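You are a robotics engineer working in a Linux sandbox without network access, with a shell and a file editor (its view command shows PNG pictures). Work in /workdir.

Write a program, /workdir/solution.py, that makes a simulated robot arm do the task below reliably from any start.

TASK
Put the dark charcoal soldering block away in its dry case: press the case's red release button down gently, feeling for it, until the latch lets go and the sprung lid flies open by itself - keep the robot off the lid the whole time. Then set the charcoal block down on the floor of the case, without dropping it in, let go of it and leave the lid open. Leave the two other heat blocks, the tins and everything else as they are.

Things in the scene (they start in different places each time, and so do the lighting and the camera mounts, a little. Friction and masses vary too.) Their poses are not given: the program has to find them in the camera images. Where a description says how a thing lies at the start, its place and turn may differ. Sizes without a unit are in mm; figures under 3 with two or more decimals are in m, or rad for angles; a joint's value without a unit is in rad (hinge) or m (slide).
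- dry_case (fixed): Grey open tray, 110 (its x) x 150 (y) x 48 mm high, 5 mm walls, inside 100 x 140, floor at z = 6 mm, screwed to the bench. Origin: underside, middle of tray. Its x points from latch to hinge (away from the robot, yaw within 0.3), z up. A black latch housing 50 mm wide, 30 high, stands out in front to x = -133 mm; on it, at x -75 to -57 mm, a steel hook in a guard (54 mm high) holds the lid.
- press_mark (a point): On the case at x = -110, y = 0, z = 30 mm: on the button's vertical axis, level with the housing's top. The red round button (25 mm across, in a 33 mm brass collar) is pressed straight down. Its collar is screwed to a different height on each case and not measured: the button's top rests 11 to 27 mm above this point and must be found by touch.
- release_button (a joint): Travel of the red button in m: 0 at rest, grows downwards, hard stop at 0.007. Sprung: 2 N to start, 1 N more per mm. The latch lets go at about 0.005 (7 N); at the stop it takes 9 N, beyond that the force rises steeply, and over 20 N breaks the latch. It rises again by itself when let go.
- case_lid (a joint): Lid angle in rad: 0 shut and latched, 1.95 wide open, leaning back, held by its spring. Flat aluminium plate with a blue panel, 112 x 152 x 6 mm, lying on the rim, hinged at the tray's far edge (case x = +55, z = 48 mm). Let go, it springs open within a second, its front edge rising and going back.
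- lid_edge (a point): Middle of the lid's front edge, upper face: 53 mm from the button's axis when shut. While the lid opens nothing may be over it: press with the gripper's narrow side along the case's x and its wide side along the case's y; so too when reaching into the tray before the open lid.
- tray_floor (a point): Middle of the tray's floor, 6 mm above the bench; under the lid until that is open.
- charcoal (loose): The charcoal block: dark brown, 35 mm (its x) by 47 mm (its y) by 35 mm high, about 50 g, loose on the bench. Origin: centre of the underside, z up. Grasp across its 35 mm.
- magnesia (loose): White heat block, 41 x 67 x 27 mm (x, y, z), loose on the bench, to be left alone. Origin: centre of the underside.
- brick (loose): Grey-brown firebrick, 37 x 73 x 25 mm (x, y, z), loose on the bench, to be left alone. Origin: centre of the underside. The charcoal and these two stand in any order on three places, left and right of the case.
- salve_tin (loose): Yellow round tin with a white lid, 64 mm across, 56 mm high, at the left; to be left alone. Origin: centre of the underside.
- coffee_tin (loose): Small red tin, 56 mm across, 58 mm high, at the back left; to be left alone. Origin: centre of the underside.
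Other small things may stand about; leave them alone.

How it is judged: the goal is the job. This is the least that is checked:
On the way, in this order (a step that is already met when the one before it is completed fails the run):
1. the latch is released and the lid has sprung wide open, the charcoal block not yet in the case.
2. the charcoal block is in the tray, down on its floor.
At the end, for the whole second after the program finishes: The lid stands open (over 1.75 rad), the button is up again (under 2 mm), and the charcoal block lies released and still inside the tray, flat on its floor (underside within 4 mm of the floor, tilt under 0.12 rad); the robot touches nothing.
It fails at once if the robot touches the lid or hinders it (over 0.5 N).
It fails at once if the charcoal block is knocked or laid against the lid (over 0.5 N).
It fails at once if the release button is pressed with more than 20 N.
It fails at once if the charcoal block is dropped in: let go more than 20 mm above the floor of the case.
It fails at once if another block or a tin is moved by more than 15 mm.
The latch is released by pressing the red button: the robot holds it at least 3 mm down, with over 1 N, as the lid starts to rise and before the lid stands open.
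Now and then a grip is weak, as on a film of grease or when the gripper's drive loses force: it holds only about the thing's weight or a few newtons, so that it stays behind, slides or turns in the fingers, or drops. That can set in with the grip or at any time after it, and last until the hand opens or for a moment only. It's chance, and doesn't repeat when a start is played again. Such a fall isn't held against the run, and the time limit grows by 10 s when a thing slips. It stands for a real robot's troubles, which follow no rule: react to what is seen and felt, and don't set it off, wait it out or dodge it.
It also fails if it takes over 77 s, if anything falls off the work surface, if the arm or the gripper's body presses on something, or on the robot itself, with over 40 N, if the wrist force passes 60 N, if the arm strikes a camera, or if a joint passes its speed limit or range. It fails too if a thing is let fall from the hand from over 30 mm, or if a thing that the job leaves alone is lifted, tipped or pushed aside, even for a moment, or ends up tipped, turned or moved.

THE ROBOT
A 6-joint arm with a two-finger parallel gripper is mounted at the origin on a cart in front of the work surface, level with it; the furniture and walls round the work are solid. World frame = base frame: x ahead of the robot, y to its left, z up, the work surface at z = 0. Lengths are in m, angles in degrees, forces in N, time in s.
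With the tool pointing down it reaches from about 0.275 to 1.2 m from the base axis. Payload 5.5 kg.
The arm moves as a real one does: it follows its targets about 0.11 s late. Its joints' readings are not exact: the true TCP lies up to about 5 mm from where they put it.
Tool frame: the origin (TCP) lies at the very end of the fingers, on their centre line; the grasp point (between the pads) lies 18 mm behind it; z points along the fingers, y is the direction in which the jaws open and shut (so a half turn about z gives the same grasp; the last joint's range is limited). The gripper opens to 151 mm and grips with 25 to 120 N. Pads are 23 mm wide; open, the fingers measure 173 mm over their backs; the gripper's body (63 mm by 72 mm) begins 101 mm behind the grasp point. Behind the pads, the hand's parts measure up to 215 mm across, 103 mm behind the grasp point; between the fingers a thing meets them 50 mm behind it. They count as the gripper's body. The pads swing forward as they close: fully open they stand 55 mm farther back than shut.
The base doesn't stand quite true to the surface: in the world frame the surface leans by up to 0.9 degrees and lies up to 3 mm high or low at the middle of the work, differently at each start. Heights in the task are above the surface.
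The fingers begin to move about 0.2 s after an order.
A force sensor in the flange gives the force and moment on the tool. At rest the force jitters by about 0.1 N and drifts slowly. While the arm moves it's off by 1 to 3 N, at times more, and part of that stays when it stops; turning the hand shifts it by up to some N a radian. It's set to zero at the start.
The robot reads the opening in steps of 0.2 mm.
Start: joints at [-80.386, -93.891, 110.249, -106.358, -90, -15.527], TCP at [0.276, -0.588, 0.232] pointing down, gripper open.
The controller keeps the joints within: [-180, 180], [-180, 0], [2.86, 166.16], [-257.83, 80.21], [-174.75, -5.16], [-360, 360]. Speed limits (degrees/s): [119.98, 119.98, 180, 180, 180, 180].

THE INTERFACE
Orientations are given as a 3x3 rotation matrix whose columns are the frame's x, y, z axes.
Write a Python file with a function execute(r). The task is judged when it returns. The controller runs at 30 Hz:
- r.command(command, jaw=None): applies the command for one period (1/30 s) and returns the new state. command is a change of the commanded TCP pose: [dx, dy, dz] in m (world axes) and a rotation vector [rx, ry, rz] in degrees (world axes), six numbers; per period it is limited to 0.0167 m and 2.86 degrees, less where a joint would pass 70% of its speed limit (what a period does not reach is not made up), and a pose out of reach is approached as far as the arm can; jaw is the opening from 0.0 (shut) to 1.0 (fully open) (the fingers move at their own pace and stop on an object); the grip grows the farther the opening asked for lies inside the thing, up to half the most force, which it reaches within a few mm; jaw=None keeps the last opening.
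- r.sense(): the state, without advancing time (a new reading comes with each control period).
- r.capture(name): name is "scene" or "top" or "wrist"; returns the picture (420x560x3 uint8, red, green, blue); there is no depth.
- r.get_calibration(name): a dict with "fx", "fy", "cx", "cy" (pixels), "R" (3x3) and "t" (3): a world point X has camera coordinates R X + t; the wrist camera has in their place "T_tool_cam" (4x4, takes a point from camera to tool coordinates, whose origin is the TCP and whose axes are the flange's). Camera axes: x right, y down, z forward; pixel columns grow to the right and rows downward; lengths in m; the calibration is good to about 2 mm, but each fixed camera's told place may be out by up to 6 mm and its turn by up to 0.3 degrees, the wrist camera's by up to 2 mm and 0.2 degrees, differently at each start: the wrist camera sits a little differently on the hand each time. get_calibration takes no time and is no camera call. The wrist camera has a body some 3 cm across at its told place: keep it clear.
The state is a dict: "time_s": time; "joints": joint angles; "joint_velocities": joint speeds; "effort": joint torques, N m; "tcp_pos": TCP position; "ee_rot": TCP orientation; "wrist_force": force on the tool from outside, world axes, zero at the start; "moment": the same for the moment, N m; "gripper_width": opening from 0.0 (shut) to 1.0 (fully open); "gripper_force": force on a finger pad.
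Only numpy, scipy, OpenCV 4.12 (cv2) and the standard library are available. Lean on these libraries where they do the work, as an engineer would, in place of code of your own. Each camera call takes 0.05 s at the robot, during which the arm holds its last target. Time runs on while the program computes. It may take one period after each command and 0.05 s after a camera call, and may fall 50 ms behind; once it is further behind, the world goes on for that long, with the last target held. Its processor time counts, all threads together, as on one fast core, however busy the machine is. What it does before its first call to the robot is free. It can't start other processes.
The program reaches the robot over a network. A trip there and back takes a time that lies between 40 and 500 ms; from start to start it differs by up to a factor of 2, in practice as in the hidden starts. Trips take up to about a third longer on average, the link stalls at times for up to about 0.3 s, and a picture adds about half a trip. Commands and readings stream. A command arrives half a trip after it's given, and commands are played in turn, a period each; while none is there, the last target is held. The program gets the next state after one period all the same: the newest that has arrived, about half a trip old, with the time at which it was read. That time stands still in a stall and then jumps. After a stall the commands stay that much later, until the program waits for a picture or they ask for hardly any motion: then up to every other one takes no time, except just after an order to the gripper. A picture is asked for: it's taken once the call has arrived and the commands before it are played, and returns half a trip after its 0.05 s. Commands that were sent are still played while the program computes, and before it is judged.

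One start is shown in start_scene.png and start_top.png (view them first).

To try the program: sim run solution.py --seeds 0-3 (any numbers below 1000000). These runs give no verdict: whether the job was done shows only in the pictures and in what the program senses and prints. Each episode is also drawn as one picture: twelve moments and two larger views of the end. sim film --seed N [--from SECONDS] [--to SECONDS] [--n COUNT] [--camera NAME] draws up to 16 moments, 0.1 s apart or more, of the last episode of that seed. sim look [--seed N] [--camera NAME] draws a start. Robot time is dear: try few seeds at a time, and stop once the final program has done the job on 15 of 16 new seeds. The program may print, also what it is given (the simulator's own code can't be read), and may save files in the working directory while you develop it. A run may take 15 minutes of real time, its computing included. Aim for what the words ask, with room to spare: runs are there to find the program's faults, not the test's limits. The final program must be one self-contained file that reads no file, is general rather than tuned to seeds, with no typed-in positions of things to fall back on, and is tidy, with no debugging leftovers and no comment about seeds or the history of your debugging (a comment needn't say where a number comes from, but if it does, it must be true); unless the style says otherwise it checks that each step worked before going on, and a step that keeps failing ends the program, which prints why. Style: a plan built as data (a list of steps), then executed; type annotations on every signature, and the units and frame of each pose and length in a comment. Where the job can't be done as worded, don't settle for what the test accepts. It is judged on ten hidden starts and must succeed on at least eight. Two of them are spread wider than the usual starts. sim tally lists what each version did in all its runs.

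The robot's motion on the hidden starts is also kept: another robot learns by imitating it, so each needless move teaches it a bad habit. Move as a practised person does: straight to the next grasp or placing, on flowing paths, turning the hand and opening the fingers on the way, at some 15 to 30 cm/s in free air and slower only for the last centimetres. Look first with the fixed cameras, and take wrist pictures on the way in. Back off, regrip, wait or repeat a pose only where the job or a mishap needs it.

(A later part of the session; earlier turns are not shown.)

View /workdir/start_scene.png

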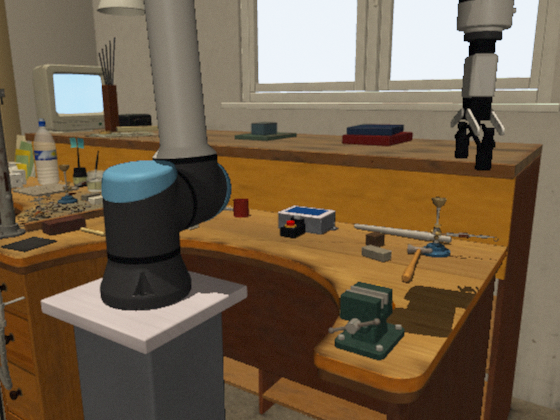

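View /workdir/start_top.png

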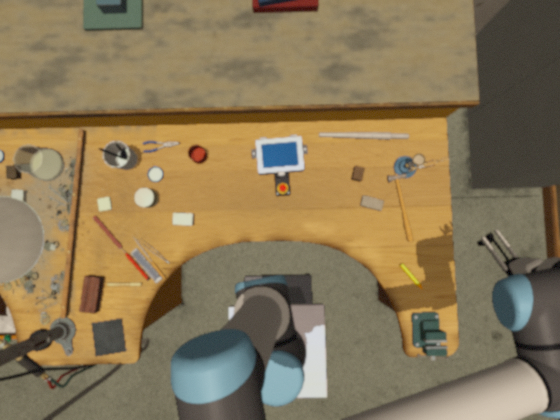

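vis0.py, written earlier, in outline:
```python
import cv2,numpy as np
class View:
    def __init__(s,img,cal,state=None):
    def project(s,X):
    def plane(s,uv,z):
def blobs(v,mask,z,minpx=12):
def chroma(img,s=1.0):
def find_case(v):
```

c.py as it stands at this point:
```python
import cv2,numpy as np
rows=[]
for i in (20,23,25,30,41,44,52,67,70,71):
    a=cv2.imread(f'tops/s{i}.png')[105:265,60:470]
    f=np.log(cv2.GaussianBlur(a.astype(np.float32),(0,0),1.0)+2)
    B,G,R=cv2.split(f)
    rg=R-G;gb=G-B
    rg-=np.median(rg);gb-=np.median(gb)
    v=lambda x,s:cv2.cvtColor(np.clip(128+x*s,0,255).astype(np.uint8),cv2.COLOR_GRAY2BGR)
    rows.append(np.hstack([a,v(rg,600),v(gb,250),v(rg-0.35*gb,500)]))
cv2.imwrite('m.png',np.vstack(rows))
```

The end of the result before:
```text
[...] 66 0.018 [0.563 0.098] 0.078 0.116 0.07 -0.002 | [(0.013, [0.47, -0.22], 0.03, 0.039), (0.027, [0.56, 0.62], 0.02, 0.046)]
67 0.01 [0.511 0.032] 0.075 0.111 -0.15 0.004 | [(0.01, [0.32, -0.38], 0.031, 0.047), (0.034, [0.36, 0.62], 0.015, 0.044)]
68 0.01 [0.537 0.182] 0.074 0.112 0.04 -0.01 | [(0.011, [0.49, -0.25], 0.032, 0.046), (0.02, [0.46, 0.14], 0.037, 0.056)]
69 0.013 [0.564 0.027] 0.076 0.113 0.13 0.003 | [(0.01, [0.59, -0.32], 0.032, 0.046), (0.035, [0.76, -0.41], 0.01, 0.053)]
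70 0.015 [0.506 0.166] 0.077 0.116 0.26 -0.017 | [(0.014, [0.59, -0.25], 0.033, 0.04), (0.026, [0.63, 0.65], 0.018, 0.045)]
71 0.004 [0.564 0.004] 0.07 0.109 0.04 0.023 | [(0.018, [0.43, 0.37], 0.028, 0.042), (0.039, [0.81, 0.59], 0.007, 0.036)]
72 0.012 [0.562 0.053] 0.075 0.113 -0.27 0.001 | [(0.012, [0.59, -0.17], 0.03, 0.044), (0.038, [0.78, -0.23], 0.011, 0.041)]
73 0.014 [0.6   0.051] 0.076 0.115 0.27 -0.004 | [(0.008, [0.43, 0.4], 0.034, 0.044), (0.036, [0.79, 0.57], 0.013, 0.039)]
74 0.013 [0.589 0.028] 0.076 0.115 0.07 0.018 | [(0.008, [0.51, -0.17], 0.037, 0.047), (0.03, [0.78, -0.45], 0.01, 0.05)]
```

```bash
cd /workdir; sed '/^if __name__/,$d' vis0.py > explore.py; cat >> explore.py <<'E'
import pickle,time
def Rz(a): return np.array([[np.cos(a),-np.sin(a),0],[np.sin(a),np.cos(a),0],[0,0,1]])
def execute(r):
    log=[];pics={}
    s=r.sense(); cur=np.r_[s['tcp_pos'],np.arctan2(s['ee_rot'][1,0],s['ee_rot'][0,0])]
    tag=['']
    def cmd(p,jaw=None):
        nonlocal cur
        d=p-cur; cur=p.copy()
        s=r.command([*d[:3],0,0,np.degrees(d[3])],jaw); log.append((tag[0],cur.copy(),s)); return s
    def move(p,T,jaw=None):
        a=cur.copy();n=int(T*30);p=np.array(p)
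        for i in range(1,n+1):
            u=i/n; cmd(a+(p-a)*(10*u**3-15*u**4+6*u**5),jaw)
    def snap(k,n='wrist'):
        s0=r.sense();im=r.capture(n);s=r.sense();pics[k]=(im,r.get_calibration(n),s,s0,cur.copy());return View(im,r.get_calibration(n),s)
    try:
        v=snap('top0','top');c=find_case(v);o,_=find_block(v,c[1][0]);blk=o[0][1]
        yaw=c[3];B=np.r_[c[2][0],0.];Y=yaw-np.pi
        tag[0]='go'
        move([*(B+Rz(yaw)@[0.0,-0.06,0.13]),Y],3.2,0.0); v=snap('a')
        for i in range(12):cmd(cur)
        v=snap('a2')
        rg,gb,l=chroma(v.img)
        b=min(blobs(v,rg>0.8,0.049,200),key=lambda b:np.linalg.norm(b[0]-B[:2]));print(b,B);B=np.r_[b[0],0]
        move([*(B+[0,0,0.11]),Y],0.8);snap('b')
        move([*(B+[0,0,0.066]),Y],0.8)
        tag[0]='press'
        for i in range(10):s=cmd(cur)
        f0=s['wrist_force'][2]
        while s['wrist_force'][2]-f0<9.5 and cur[2]>0.025:
            s=cmd(cur-[0,0,0.004/30,0])
        tag[0]='hold'
        for i in range(8):cmd(cur)
        snap('c');snap('c_top','top');snap('c_scene','scene')
        tag[0]='up'
        move([*(B+[0,0,0.12]),Y],1.0,0.42);snap('d')
        ya=blk[3]+np.pi/2; ya=(ya+np.pi/2)%np.pi-np.pi/2-np.pi
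        move([*blk[0],0.10,ya],2.4);v=snap('e');snap('e_top','top')
        rg,gb,l=chroma(v.img)
        o,_=None,None
        move([*blk[0],0.06,ya],0.8);v=snap('f')
    finally:
        pickle.dump((log,pics),open('d/ex.pkl','wb'))
E
sim run explore.py --seeds 0; cat > sh.py <<'E'
import pickle,cv2,numpy as np
log,pics=pickle.load(open('d/ex.pkl','rb'))
ims=[]
for k,(im,c,s,s0,cur) in pics.items():
    print(k,s0['time_s'],s['time_s'],((s['tcp_pos']-cur[:3])*1000).round(2),s['gripper_width'])
    if k!='top0': ims.append(cv2.putText(im[...,::-1].copy(),k,(5,25),0,1,(0,255,0),2))
while len(ims)%3: ims.append(ims[0]*0)
cv2.imwrite('m.png',np.vstack([np.hstack(ims[i:i+3]) for i in range(0,len(ims),3)]))
for t,c,s in log[::3]: print(t,round(s['time_s'],2),round(c[2]*1000,2),((s['tcp_pos'])*1000).round(2),s['wrist_force'].round(2),round(s['gripper_width'],3),round(s['gripper_force'],1))
E
python3 sh.py
```

View /workdir/m.png

```text
seed 0: ran (17.5 s)
  peaks (forces smoothed over 0.04 s; joint_speed as a share of its limit): {'wrist_N': 33.22, 'joint_speed': 0.6}
  printed:
    (array([0.4378497 , 0.01168098]), 0.02373123550415039, 0.025631261825561524, np.float64(1.7650659055433933), 0.7802033507140653) [0.43839938 0.01577479 0.        ]
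seed 0 drawn, picture: /workdir/pics/film_3_0.png
1 run
top0 0.0 0.0917 [ 0. -0.  0.] 0.9994827586206897
a 3.2917 3.4167 [-0.02 -0.05  0.02] 0.0
a2 3.8167 3.9333 [ 0. -0.  0.] -0.0
b 4.7333 4.8583 [-0.18 -0.3   0.12] 0.0
c 11.125 11.25 [ 0.24 -0.05  0.7 ] 0.0
c_top 11.25 11.375 [ 0.24 -0.05  0.69] 0.0
c_scene 11.375 11.4917 [ 0.24 -0.05  0.7 ] 0.0
d 12.5 12.6167 [ 0.15 -0.06 -0.13] 0.4206034482758621
e 15.0167 15.1333 [-0.04 -0.11 -0.  ] 0.4206034482758621
e_top 15.1333 15.2583 [-0.01  0.   -0.  ] 0.4206034482758621
f 16.0583 16.175 [-0.16 -0.06  0.18] 0.4206034482758621
go 0.13 232.01 [ 276.15 -588.44  232.01] [-0.12 -0.13  0.1 ] 0.999 0.0
go 0.23 231.94 [ 276.15 -588.44  232.01] [ 0.15  0.02 -0.1 ] 0.999 0.0
go 0.33 231.65 [ 276.22 -588.26  231.98] [-0.14 -0.24  0.21] 0.999 0.0
go 0.42 231.03 [ 276.45 -587.35  231.81] [-0.4  -0.48  0.29] 0.947 0.0
go 0.53 229.96 [ 277.08 -584.95  231.35] [-0.2  -0.53 -0.72] 0.859 0.0
go 0.63 228.39 [ 278.4  -579.97  230.41] [-0.22 -0.2  -0.32] 0.737 0.0
go 0.73 226.26 [ 280.33 -572.72  229.07] [-0.25 -1.15 -0.14] 0.605 0.0
go 0.82 223.56 [ 282.75 -563.52  227.3 ] [-0.1  -1.33  0.03] 0.498 0.0
go 0.93 220.3 [ 286.19 -550.7   224.97] [ 0.99 -1.51 -0.99] 0.393 0.0
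go 1.02 216.48 [ 290.45 -534.77  222.02] [ 3.29 -0.58 -0.09] 0.286 0.0
go 1.12 212.15 [ 295.5  -515.84  218.51] [ 2.18 -0.98  0.02] 0.18 0.0
go 1.23 207.35 [ 301.83 -492.12  214.1 ] [ 3.07 -1.59 -0.29] 0.064 0.0
go 1.32 202.16 [ 307.83 -469.65  209.93] [ 2.68 -2.36 -0.27] 0.0 0.0
go 1.43 196.65 [ 314.96 -442.93  204.96] [ 4.72 -3.47 -1.58] 0.0 0.0
go 1.52 190.89 [ 322.6  -414.27  199.63] [ 4.47 -3.    0.39] 0.0 0.0
go 1.62 184.98 [ 330.65 -384.09  194.  ] [ 6.07 -3.44  1.24] 0.0 0.0
go 1.73 179.01 [ 339.68 -350.21  187.67] [ 7.62 -4.73 -0.09] 0.0 0.0
go 1.82 173.07 [ 347.45 -321.02  182.22] [ 6.84 -6.32  0.2 ] 0.0 0.0
go 1.93 167.25 [ 355.94 -289.1   176.24] [ 8.57 -7.22 -0.08] 0.0 0.0
go 2.02 161.65 [ 364.31 -257.59  170.35] [ 8.2  -8.46 -0.81] 0.0 0.0
go 2.12 156.34 [ 372.42 -226.98  164.62] [ 6.16 -9.53  0.1 ] 0.0 0.0
go 2.23 151.41 [ 380.17 -197.72  159.14] [  6.14 -11.24   0.41] 0.0 0.0
go 2.33 146.92 [ 387.46 -170.3   154.07] [  6.81 -10.57   0.41] 0.0 0.0
go 2.42 142.92 [ 394.09 -144.96  149.28] [  6.28 -12.36  -1.11] 0.0 0.0
go 2.52 139.47 [ 400.07 -122.18  145.01] [  4.6  -13.6   -0.29] 0.0 0.0
go 2.62 136.58 [ 405.33 -102.16  141.26] [  5.61 -14.28  -0.38] 0.0 0.0
go 2.73 134.27 [409.8  -85.1  138.08] [  5.58 -13.66  -1.53] 0.0 0.0
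go 2.83 132.51 [413.48 -71.09 135.47] [ 4.450e+00 -1.424e+01 -1.000e-02] 0.0 0.0
go 2.92 131.28 [416.36 -60.12 133.42] [  5.3  -15.14  -0.5 ] 0.0 0.0
go 3.02 130.52 [418.47 -52.06 131.91] [  4.1  -15.97   0.57] 0.0 0.0
go 3.13 130.13 [419.98 -46.32 130.85] [  3.75 -15.62  -0.41] 0.0 0.0
go 3.23 130.01 [420.77 -43.36 130.3 ] [  3.97 -15.92  -0.47] 0.0 0.0
go 3.45 130.0 [421.23 -41.74 130.02] [  3.46 -15.94  -0.22] 0.0 0.0
go 3.55 130.0 [421.23 -41.71 130.  ] [  3.47 -15.99  -0.03] -0.0 0.0
go 3.65 130.0 [421.24 -41.72 130.  ] [  3.37 -15.85  -0.05] 0.0 0.0
go 3.75 130.0 [421.23 -41.72 130.  ] [  3.45 -15.9   -0.3 ] 0.0 0.0
go 3.97 129.99 [421.24 -41.72 130.  ] [  3.38 -15.94  -0.21] -0.0 0.0
go 4.07 129.29 [421.25 -41.7  130.  ] [  3.33 -15.96   0.22] 0.0 0.0
go 4.17 126.96 [421.55 -40.84 129.65] [  3.23 -16.87   0.03] -0.0 0.0
go 4.27 123.07 [422.88 -36.82 128.2 ] [  3.63 -17.27   0.3 ] -0.0 0.0
go 4.37 118.44 [425.49 -28.57 125.13] [  2.81 -16.4   -0.33] -0.0 0.0
go 4.47 114.2 [429.   -17.27 120.87] [  3.61 -15.35  -0.68] -0.0 0.0
go 4.57 111.29 [432.6   -5.43 116.4 ] [  4.3  -15.33  -0.76] 0.0 0.0
go 4.67 110.1 [435.48   4.16 112.78] [  3.91 -15.78  -0.99] 0.0 0.0
go 4.89 109.97 [437.74  11.56 110.04] [  3.76 -15.79  -0.42] 0.0 0.0
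go 4.99 108.44 [437.83  11.68 109.99] [  3.74 -16.06  -0.12] 0.0 0.0
go 5.09 103.3 [437.93  11.66 109.33] [  3.51 -15.85   0.08] 0.0 0.0
go 5.19 94.75 [438.04  11.61 106.03] [  3.36 -16.68   0.78] 0.0 0.0
go 5.29 84.58 [438.07  11.6   99.24] [  4.09 -16.1    0.33] 0.0 0.0
go 5.39 75.23 [438.01  11.62  89.86] [  3.49 -15.27  -0.37] 0.0 0.0
go 5.49 68.84 [437.87  11.67  80.04] [  3.69 -16.27   0.15] 0.0 0.0
go 5.59 66.22 [437.73  11.72  72.09] [  2.99 -15.4   -0.28] 0.0 0.0
press 5.69 66.0 [437.65  11.75  67.53] [  3.78 -15.91  -0.3 ] 0.0 0.0
press 5.79 66.0 [437.71  11.73  66.16] [  3.92 -15.94   0.06] 0.0 0.0
press 5.89 66.0 [437.8   11.7   65.99] [  3.66 -15.65   0.04] 0.0 0.0
press 5.99 66.0 [437.84  11.68  65.99] [  3.85 -15.4   -0.2 ] -0.0 0.0
press 6.1 65.6 [437.86  11.68  65.99] [  3.83 -15.43   0.17] 0.0 0.0
press 6.19 65.2 [437.87  11.67  65.79] [  3.79 -15.76  -0.09] 0.0 0.0
press 6.29 64.8 [437.86  11.67  65.41] [  3.7  -15.93  -0.03] 0.0 0.0
press 6.4 64.4 [437.85  11.68  64.98] [  3.82 -15.76  -0.1 ] -0.0 0.0
press 6.49 64.0 [437.85  11.68  64.61] [  3.74 -15.64  -0.08] 0.0 0.0
press 6.59 63.6 [437.86  11.68  64.22] [  3.7  -15.61  -0.06] 0.0 0.0
press 6.69 63.2 [437.85  11.68  63.81] [  3.91 -15.5    0.2 ] 0.0 0.0
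press 6.8 62.8 [437.86  11.68  63.38] [  3.53 -15.54   0.13] 0.0 0.0
press 6.89 62.4 [437.85  11.68  63.01] [  3.67 -15.65   0.37] -0.0 0.0
press 6.99 62.0 [437.85  11.68  62.61] [  3.75 -15.51   0.13] 0.0 0.0
press 7.09 61.6 [437.85  11.68  62.21] [  3.34 -15.42   0.  ] 0.0 0.0
press 7.19 61.2 [437.85  11.68  61.81] [  3.73 -15.46   0.28] 0.0 0.0
press 7.3 60.8 [437.85  11.68  61.38] [  3.8  -15.64  -0.08] 0.0 0.0
press 7.39 60.4 [437.85  11.68  61.  ] [  3.71 -15.68   0.23] 0.0 0.0
press 7.49 60.0 [437.85  11.68  60.61] [  3.85 -15.7    0.03] 0.0 0.0
press 7.59 59.6 [437.85  11.68  60.21] [  3.98 -15.62  -0.1 ] 0.0 0.0
press 7.69 59.2 [437.85  11.67  59.82] [  4.1  -15.38  -0.02] 0.0 0.0
press 7.79 58.8 [437.85  11.67  59.41] [  4.06 -15.36  -0.16] 0.0 0.0
press 7.89 58.4 [437.85  11.68  59.01] [  4.16 -15.55   0.09] 0.0 0.0
press 7.99 58.0 [437.85  11.68  58.61] [  3.76 -15.87  -0.02] -0.0 0.0
press 8.09 57.6 [437.85  11.68  58.22] [  3.93 -15.39   0.18] 0.0 0.0
press 8.19 57.2 [437.85  11.68  57.81] [  3.94 -15.51   0.26] 0.0 0.0
press 8.29 56.8 [437.85  11.68  57.41] [  3.82 -15.67   0.08] 0.0 0.0
press 8.39 56.4 [437.85  11.68  57.01] [  3.57 -15.92   0.37] -0.0 0.0
press 8.49 56.0 [437.85  11.68  56.61] [  3.85 -15.79   0.22] 0.0 0.0
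press 8.59 55.6 [437.85  11.68  56.21] [  3.74 -15.7    0.07] 0.0 0.0
press 8.69 55.2 [437.85  11.68  55.81] [  3.59 -15.77   0.14] 0.0 0.0
press 8.79 54.8 [437.85  11.68  55.41] [  3.94 -15.74   0.08] 0.0 0.0
press 8.9 54.4 [437.85  11.68  54.98] [  3.63 -15.78  -0.06] 0.0 0.0
press 8.99 54.0 [437.85  11.68  54.61] [  3.47 -15.8    1.13] 0.0 0.5
press 9.09 53.6 [437.9   11.68  54.3 ] [  1.11 -15.03   4.67] 0.0 2.2
press 9.19 53.2 [437.9   11.68  53.93] [  1.14 -15.14   5.06] 0.0 2.4
press 9.29 52.8 [437.9   11.68  53.54] [  1.23 -14.82   5.29] 0.0 2.6
press 9.39 52.4 [437.9   11.68  53.15] [  0.71 -14.46   5.81] 0.0 2.8
press 9.45 52.0 [437.91  11.68  52.92] [  0.76 -14.57   5.9 ] 0.0 2.9
press 9.59 51.6 [437.92  11.68  52.41] [  0.75 -14.59   6.32] 0.0 3.1
press 9.69 51.2 [437.92  11.69  52.12] [  0.46 -14.49   6.69] 0.0 3.3
press 9.8 50.8 [437.92  11.68  51.71] [  0.18 -14.41   7.06] 0.0 3.5
press 9.89 50.4 [437.92  11.68  51.36] [ -0.25 -14.58   7.51] 0.0 3.7
press 9.99 50.0 [437.92  11.68  50.96] [ -0.36 -14.27   7.85] 0.0 3.8
press 10.09 49.6 [437.92  11.69  50.57] [ -0.41 -14.1    8.4 ] 0.0 4.0
press 10.19 49.2 [437.92  11.69  50.17] [  0.53 -13.94   6.78] 0.0 3.3
press 10.29 48.8 [437.92  11.69  49.75] [  0.39 -14.53   7.03] 0.0 3.4
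press 10.39 48.4 [437.92  11.69  49.35] [  0.17 -14.07   7.1 ] 0.0 3.6
press 10.49 48.0 [437.92  11.7   48.96] [ -0.08 -14.13   7.65] 0.0 3.8
press 10.59 47.6 [437.93  11.7   48.57] [ -0.13 -13.77   8.29] 0.0 4.0
press 10.69 47.2 [437.93  11.7   48.18] [ -0.28 -13.81   8.79] 0.0 4.2
press 10.79 46.8 [437.93  11.7   47.78] [ -0.95 -13.92   9.07] 0.0 4.4
hold 10.89 46.53 [437.97  11.68  47.44] [ -3.46 -12.85  15.48] 0.0 7.5
hold 10.99 46.53 [438.04  11.65  47.27] [ -9.11 -10.8   25.64] 0.0 12.8
hold 11.1 46.53 [438.09  11.64  47.23] [-11.21 -10.48  29.25] 0.0 14.5
up 11.56 46.73 [438.09  11.63  47.23] [-11.4  -10.42  29.31] 0.0 14.5
up 11.66 49.14 [438.07  11.64  47.28] [ -9.78 -10.9   26.  ] 0.0 12.9
up 11.76 55.49 [437.88  11.71  48.16] [  2.29 -17.31   5.64] 0.01 3.3
up 11.86 65.75 [437.9   11.54  52.39] [  3.38 -16.03  -0.73] 0.113 0.0
up 11.96 78.69 [437.66  11.74  60.37] [  4.49 -15.96  -1.43] 0.218 0.0
up 12.06 92.34 [437.74  11.72  71.92] [  3.81 -15.03  -1.19] 0.325 0.0
up 12.16 104.58 [437.86  11.67  85.24] [  3.82 -15.47  -0.96] 0.418 0.0
up 12.26 113.63 [437.98  11.63  98.27] [  3.52 -14.66  -0.11] 0.421 0.0
up 12.37 118.59 [438.06  11.6  109.75] [  3.82 -15.38  -0.13] 0.421 0.0
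up 12.47 119.97 [438.09  11.59 116.51] [  3.51 -15.03   0.57] 0.421 0.0
up 12.69 120.0 [437.94  11.64 120.03] [  3.71 -15.69  -0.44] 0.421 0.0
up 12.78 119.94 [437.87  11.7  120.02] [  3.77 -15.63  -0.28] 0.421 0.0
up 12.88 119.77 [437.98  12.18 119.98] [  3.64 -15.87  -0.16] 0.421 0.0
up 12.98 119.44 [438.42  14.02 119.87] [  3.72 -16.61   0.  ] 0.421 0.0
up 13.08 118.93 [439.39  18.07 119.6 ] [  4.36 -16.23   0.32] 0.421 0.0
up 13.18 118.21 [441.04  24.93 119.21] [  3.69 -16.14   0.23] 0.421 0.0
up 13.28 117.3 [443.43  34.92 118.6 ] [  3.62 -16.43  -0.82] 0.421 0.0
up 13.38 116.21 [446.59  48.14 117.81] [  4.32 -16.25  -0.62] 0.421 0.0
up 13.48 114.95 [450.5   64.49 116.82] [  3.21 -15.23  -0.08] 0.421 0.0
up 13.58 113.55 [455.08  83.68 115.66] [  4.52 -15.66  -0.26] 0.421 0.0
up 13.68 112.07 [460.23 105.31 114.35] [ 5.540e+00 -1.506e+01 -1.000e-02] 0.421 0.0
up 13.78 110.52 [465.83 128.83 112.93] [  4.83 -15.27   0.73] 0.421 0.0
up 13.88 108.96 [471.7  153.63 111.43] [  4.16 -15.42  -0.57] 0.421 0.0
up 13.99 107.43 [478.22 181.16 109.75] [  4.49 -13.66   1.57] 0.421 0.0
up 14.08 105.97 [483.71 204.35 108.35] [  5.61 -12.72   1.7 ] 0.421 0.0
up 14.18 104.62 [489.49 228.87 106.85] [  5.63 -12.28   0.28] 0.421 0.0
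up 14.28 103.41 [494.91 251.93 105.42] [  6.71 -12.5   -0.08] 0.421 0.0
up 14.39 102.37 [500.24 274.59 104.02] [  6.83 -12.52  -0.2 ] 0.421 0.0
up 14.48 101.53 [504.18 291.39 102.97] [  6.33 -11.17   0.33] 0.421 0.0
up 14.59 100.88 [508.08 308.03 101.94] [  7.   -11.07  -0.41] 0.421 0.0
up 14.68 100.43 [510.69 319.18 101.23] [  6.54 -11.01  -0.06] 0.421 0.0
up 14.78 100.16 [512.83 328.25 100.75] [  6.88 -10.92   0.54] 0.421 0.0
up 14.88 100.03 [514.22 334.24 100.31] [  6.72 -11.56  -0.76] 0.421 0.0
up 14.98 100.0 [515.   337.57 100.09] [  6.43 -10.84  -0.46] 0.421 0.0
up 15.32 99.8 [515.39 339.22 100.  ] [  6.6  -11.49   0.03] 0.421 0.0
up 15.43 97.42 [515.41 339.22  99.93] [  6.78 -11.53   0.36] 0.421 0.0
up 15.53 91.6 [515.51 339.26  98.76] [  6.51 -11.56   0.33] 0.421 0.0
up 15.62 83.11 [515.59 339.28  94.72] [  7.83 -10.95   0.73] 0.421 0.0
up 15.72 73.86 [515.58 339.28  87.58] [  7.59 -11.13   0.66] 0.421 0.0
up 15.82 66.09 [515.49 339.25  78.67] [  6.93 -11.04   0.07] 0.421 0.0
up 15.93 61.42 [515.36 339.2   70.07] [  7.33 -10.76  -1.14] 0.421 0.0
up 16.02 60.03 [515.24 339.15  63.75] [  7.1  -11.73  -0.43] 0.421 0.0
```

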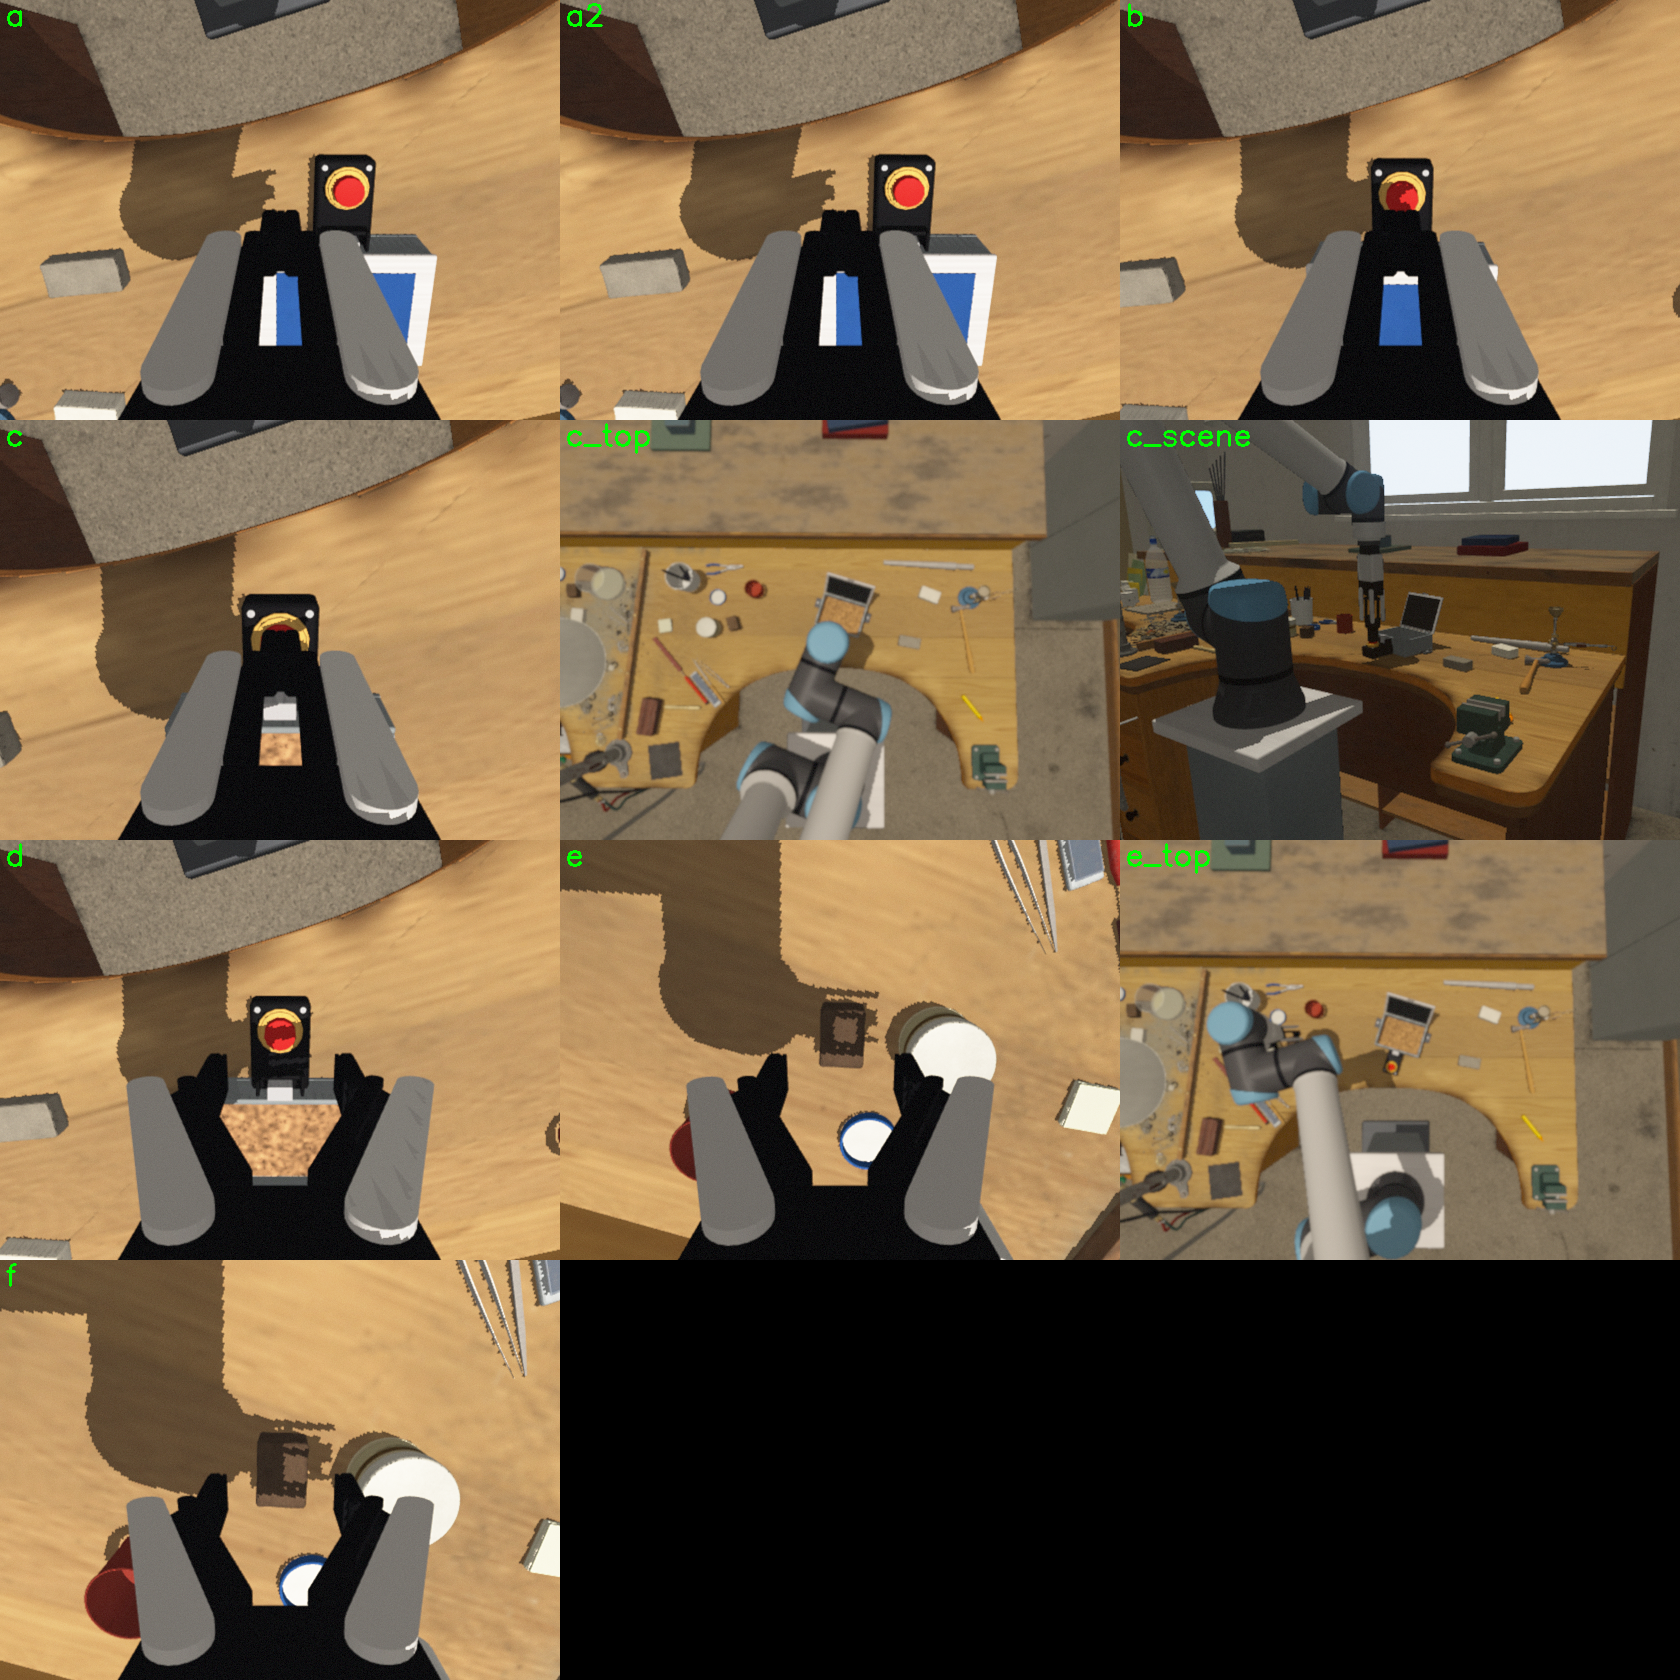

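```bash
cd /workdir; cp d/ex.pkl d/ex0.pkl; cat > c.py <<'E'
import cv2,numpy as np,pickle
from vis0 import *
log,pics=pickle.load(open('d/ex0.pkl','rb'))
rows=[]
for k,(y,x) in (('e',(130,220)),('f',(140,220)),('a2',(140,280)),('d',(220,210))):
    a=pics[k][0]
    rg,gb,l=chroma(a,0.8)
    rg-=np.median(rg);gb-=np.median(gb)
    v=lambda x,s:cv2.cvtColor(np.clip(128+x*s,0,255).astype(np.uint8),cv2.COLOR_GRAY2BGR)
    rows.append(np.hstack([cv2.resize(i[y:y+130,x:x+140],None,fx=3.5,fy=3.5,interpolation=cv2.INTER_NEAREST) for i in [a[...,::-1],v(rg,500),v(gb,300),v(rg-0.7*gb,400)]]))
cv2.imwrite('m.png',np.vstack(rows))
E
python3 c.py
```

View /workdir/m.png

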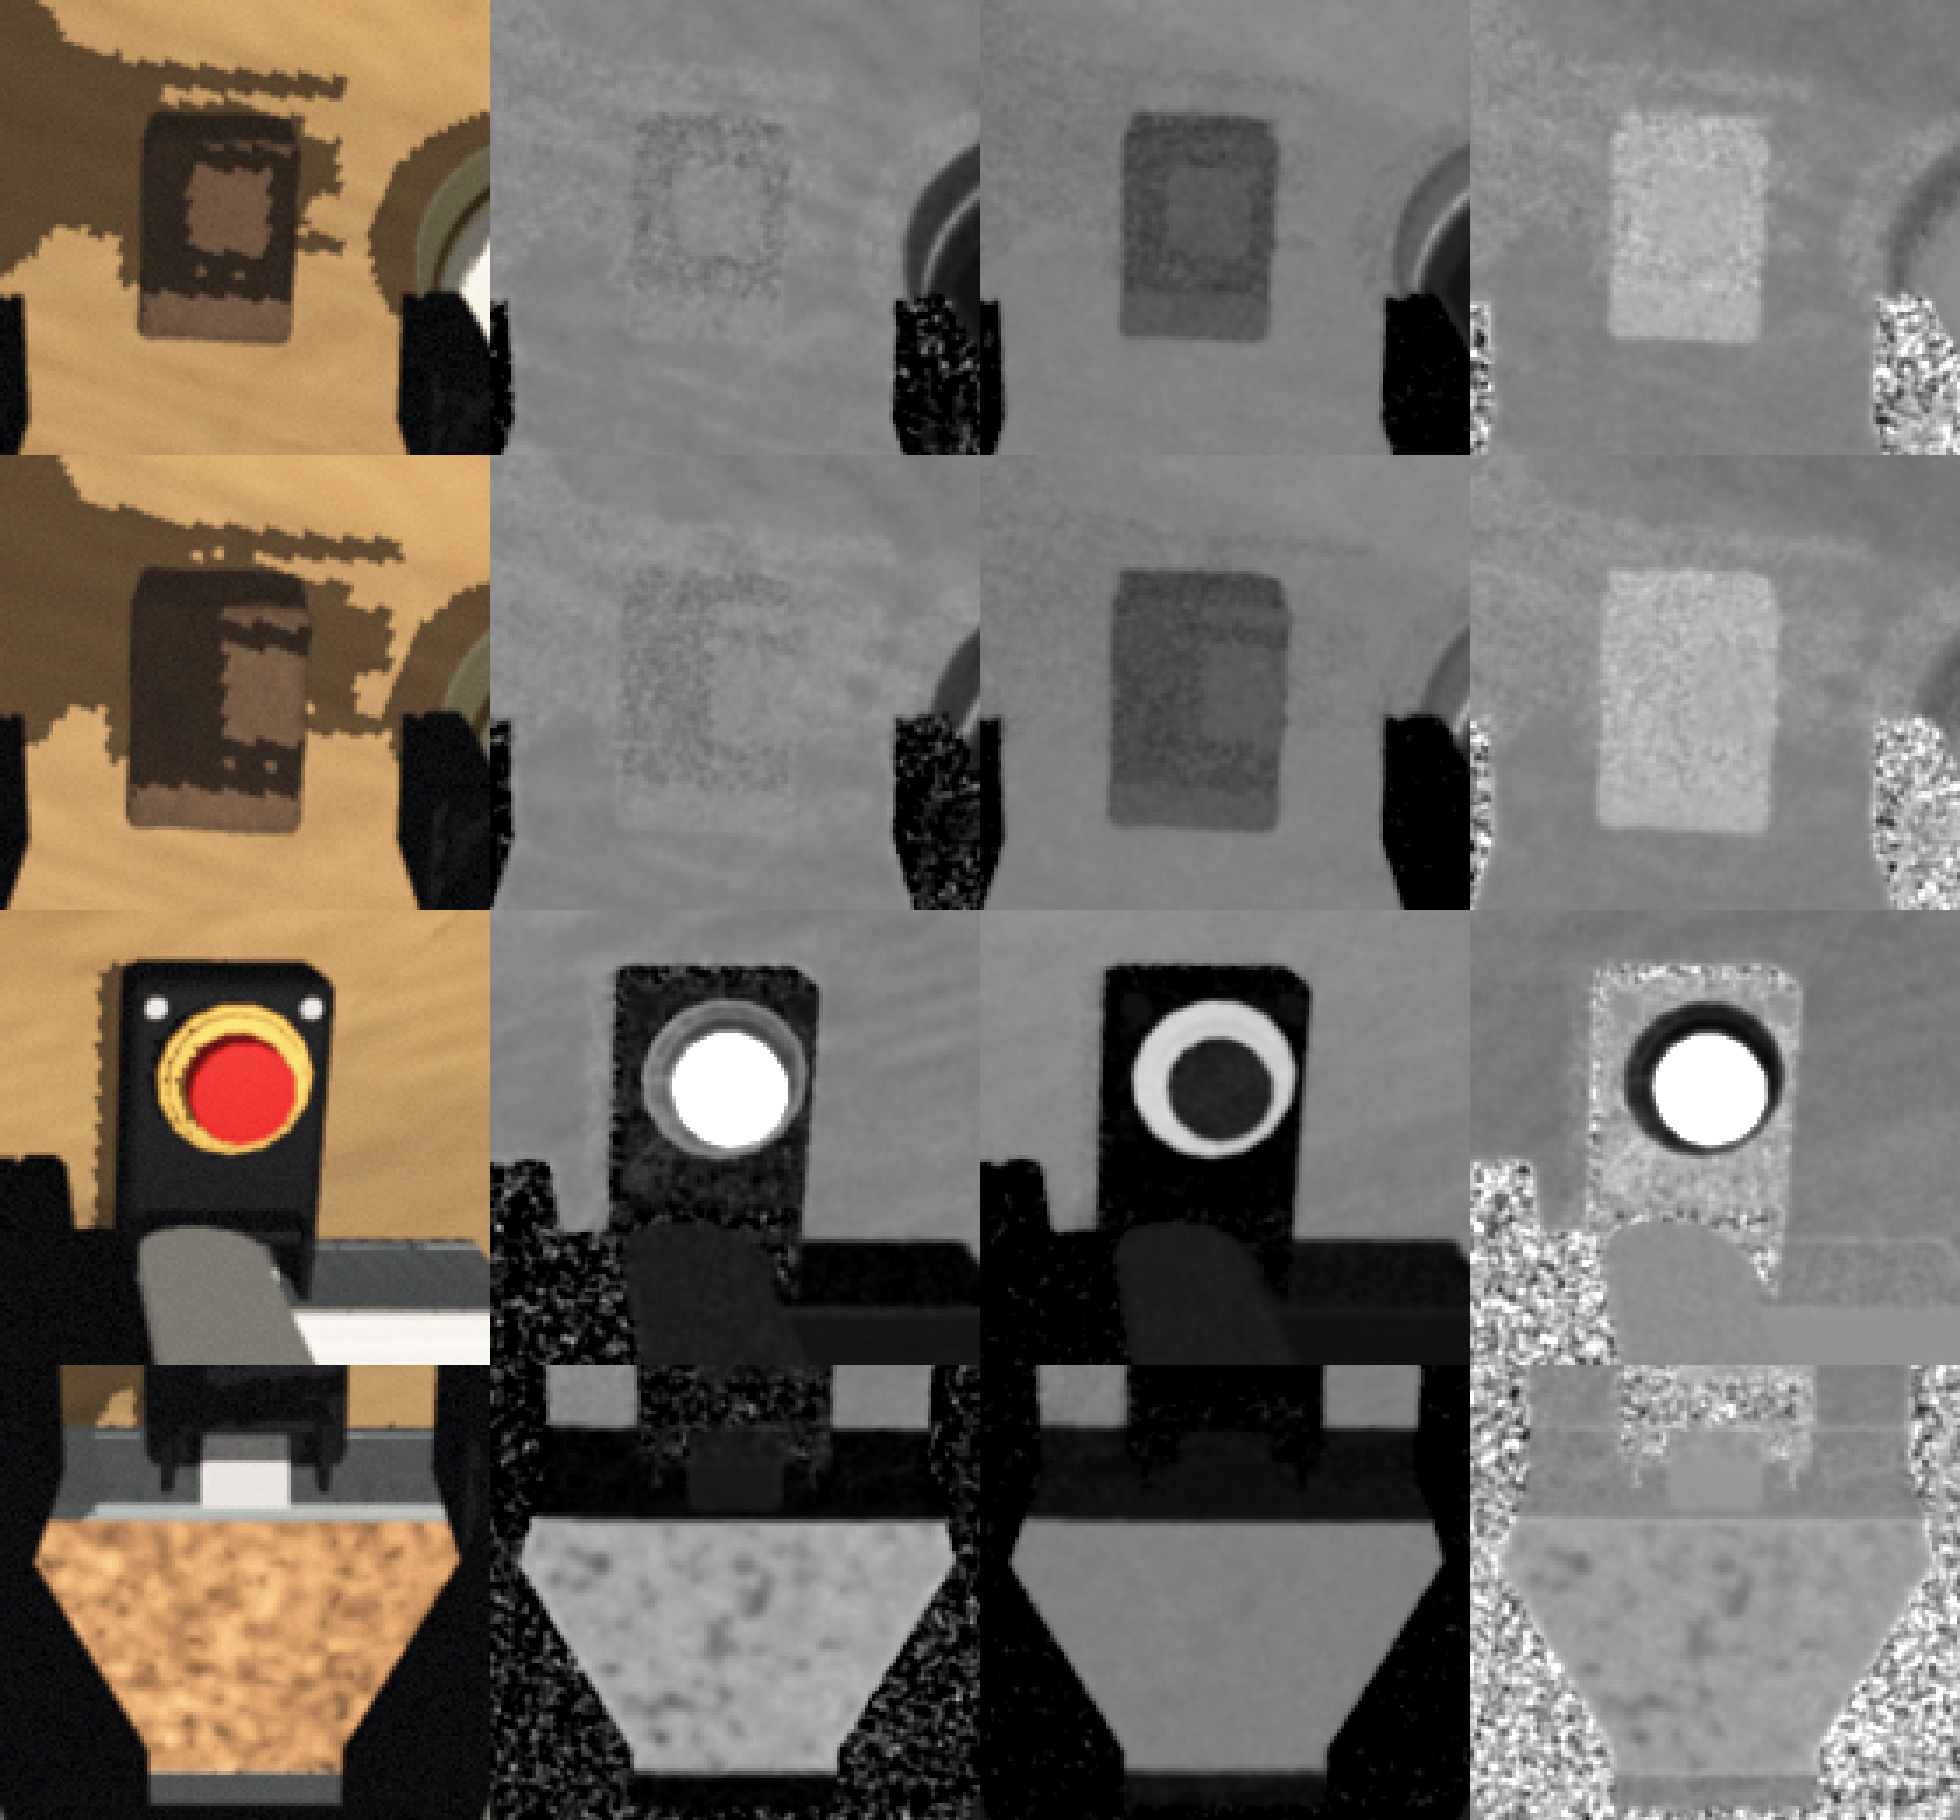

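```bash
cd /workdir; cat > c.py <<'E'
import cv2,numpy as np,pickle
from vis0 import *
log,pics=pickle.load(open('d/ex0.pkl','rb'))
def V(k): return View(pics[k][0],pics[k][1],pics[k][2])
v=V('a2');c=find_case(V('top0'));print(c)
yaw=c[3];B=np.array([0.4378497,0.01168098])
R=np.array([[np.cos(yaw),-np.sin(yaw)],[np.sin(yaw),np.cos(yaw)]])
xs=np.arange(-.14,.07,.0002);ys=np.arange(-.09,.09,.0002)
g=np.stack(np.meshgrid(xs,ys,indexing='ij'),-1)
w=(g+[.11,0])@R.T+B
uv=v.project(np.concatenate([w,np.full(w.shape[:2]+(1,),.054)],-1)).astype(np.float32)
im=cv2.remap(v.img,uv[...,0],uv[...,1],cv2.INTER_LINEAR)
cv2.imwrite('m.png',im[...,::-1])
for k,pts in (('e',[(282,185),(282,220),(262,200),(330,130),(400,215)]),('d',[(280,300),(280,332),(280,342),(20,275)]),('c_scene',[(302,190),(330,180)])):
    rg,gb,l=chroma(pics[k][0],2)
    print(k,[(round(float(rg[y,x]),2),round(float(gb[y,x]),2),round(float(np.exp(l[y,x])))) for x,y in pts],np.median(rg),np.median(gb))
f=im.astype(float)
for name,prof,ax in (('y@x=-30',f[540:560].mean(0),ys),('x@y=55',f[:,715:730].mean(1),xs),('x@y=70',f[:,790:810].mean(1),xs),('x@y=-50',f[:,215:230].mean(1),xs)):
    d=np.abs(np.gradient(cv2.GaussianBlur(prof,(1,9),2),axis=0)).sum(1)
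    from scipy.signal import find_peaks
    print(name,(ax[find_peaks(d,height=8)[0]]*1000).round(1))
E
python3 c.py
```

View /workdir/m.png

```text
(np.float64(0.014265084501341271), (array([ 0.54317542, -0.01550701]), 0.07760182952880859, 0.11600934600830078, np.float64(2.844607315152408), 0.9347968889514386), (array([0.43839938, 0.01577479]), 0.01619888687133789, 0.01947549057006836, np.float64(0.002575892109960054), 0.899627297039516), np.float64(-0.2901339914281309))
e [(0.25, 0.26, 87), (0.25, 0.26, 92), (0.24, 0.27, 43), (0.22, 0.43, 171), (0.01, 0.04, 244)] 0.2334857 0.4001243
d [(0.26, 0.39, 175), (0.29, 0.37, 149), (-0.02, 0.02, 80), (0.07, 0.13, 173)] 0.22520947 0.39046407
c_scene [(0.13, 0.16, 24), (0.39, 1.08, 65)] 0.06802797 0.15200758
y@x=-30 [-70.  -59.2 -40.2 -15.4  28.   60.4  77.2]
x@y=55 [-75.2 -73.6 -72.2 -56.  -39. ]
x@y=70 [-59.  -55.8  50.2  52.2]
x@y=-50 [-95.8 -35.6  35.6]
```

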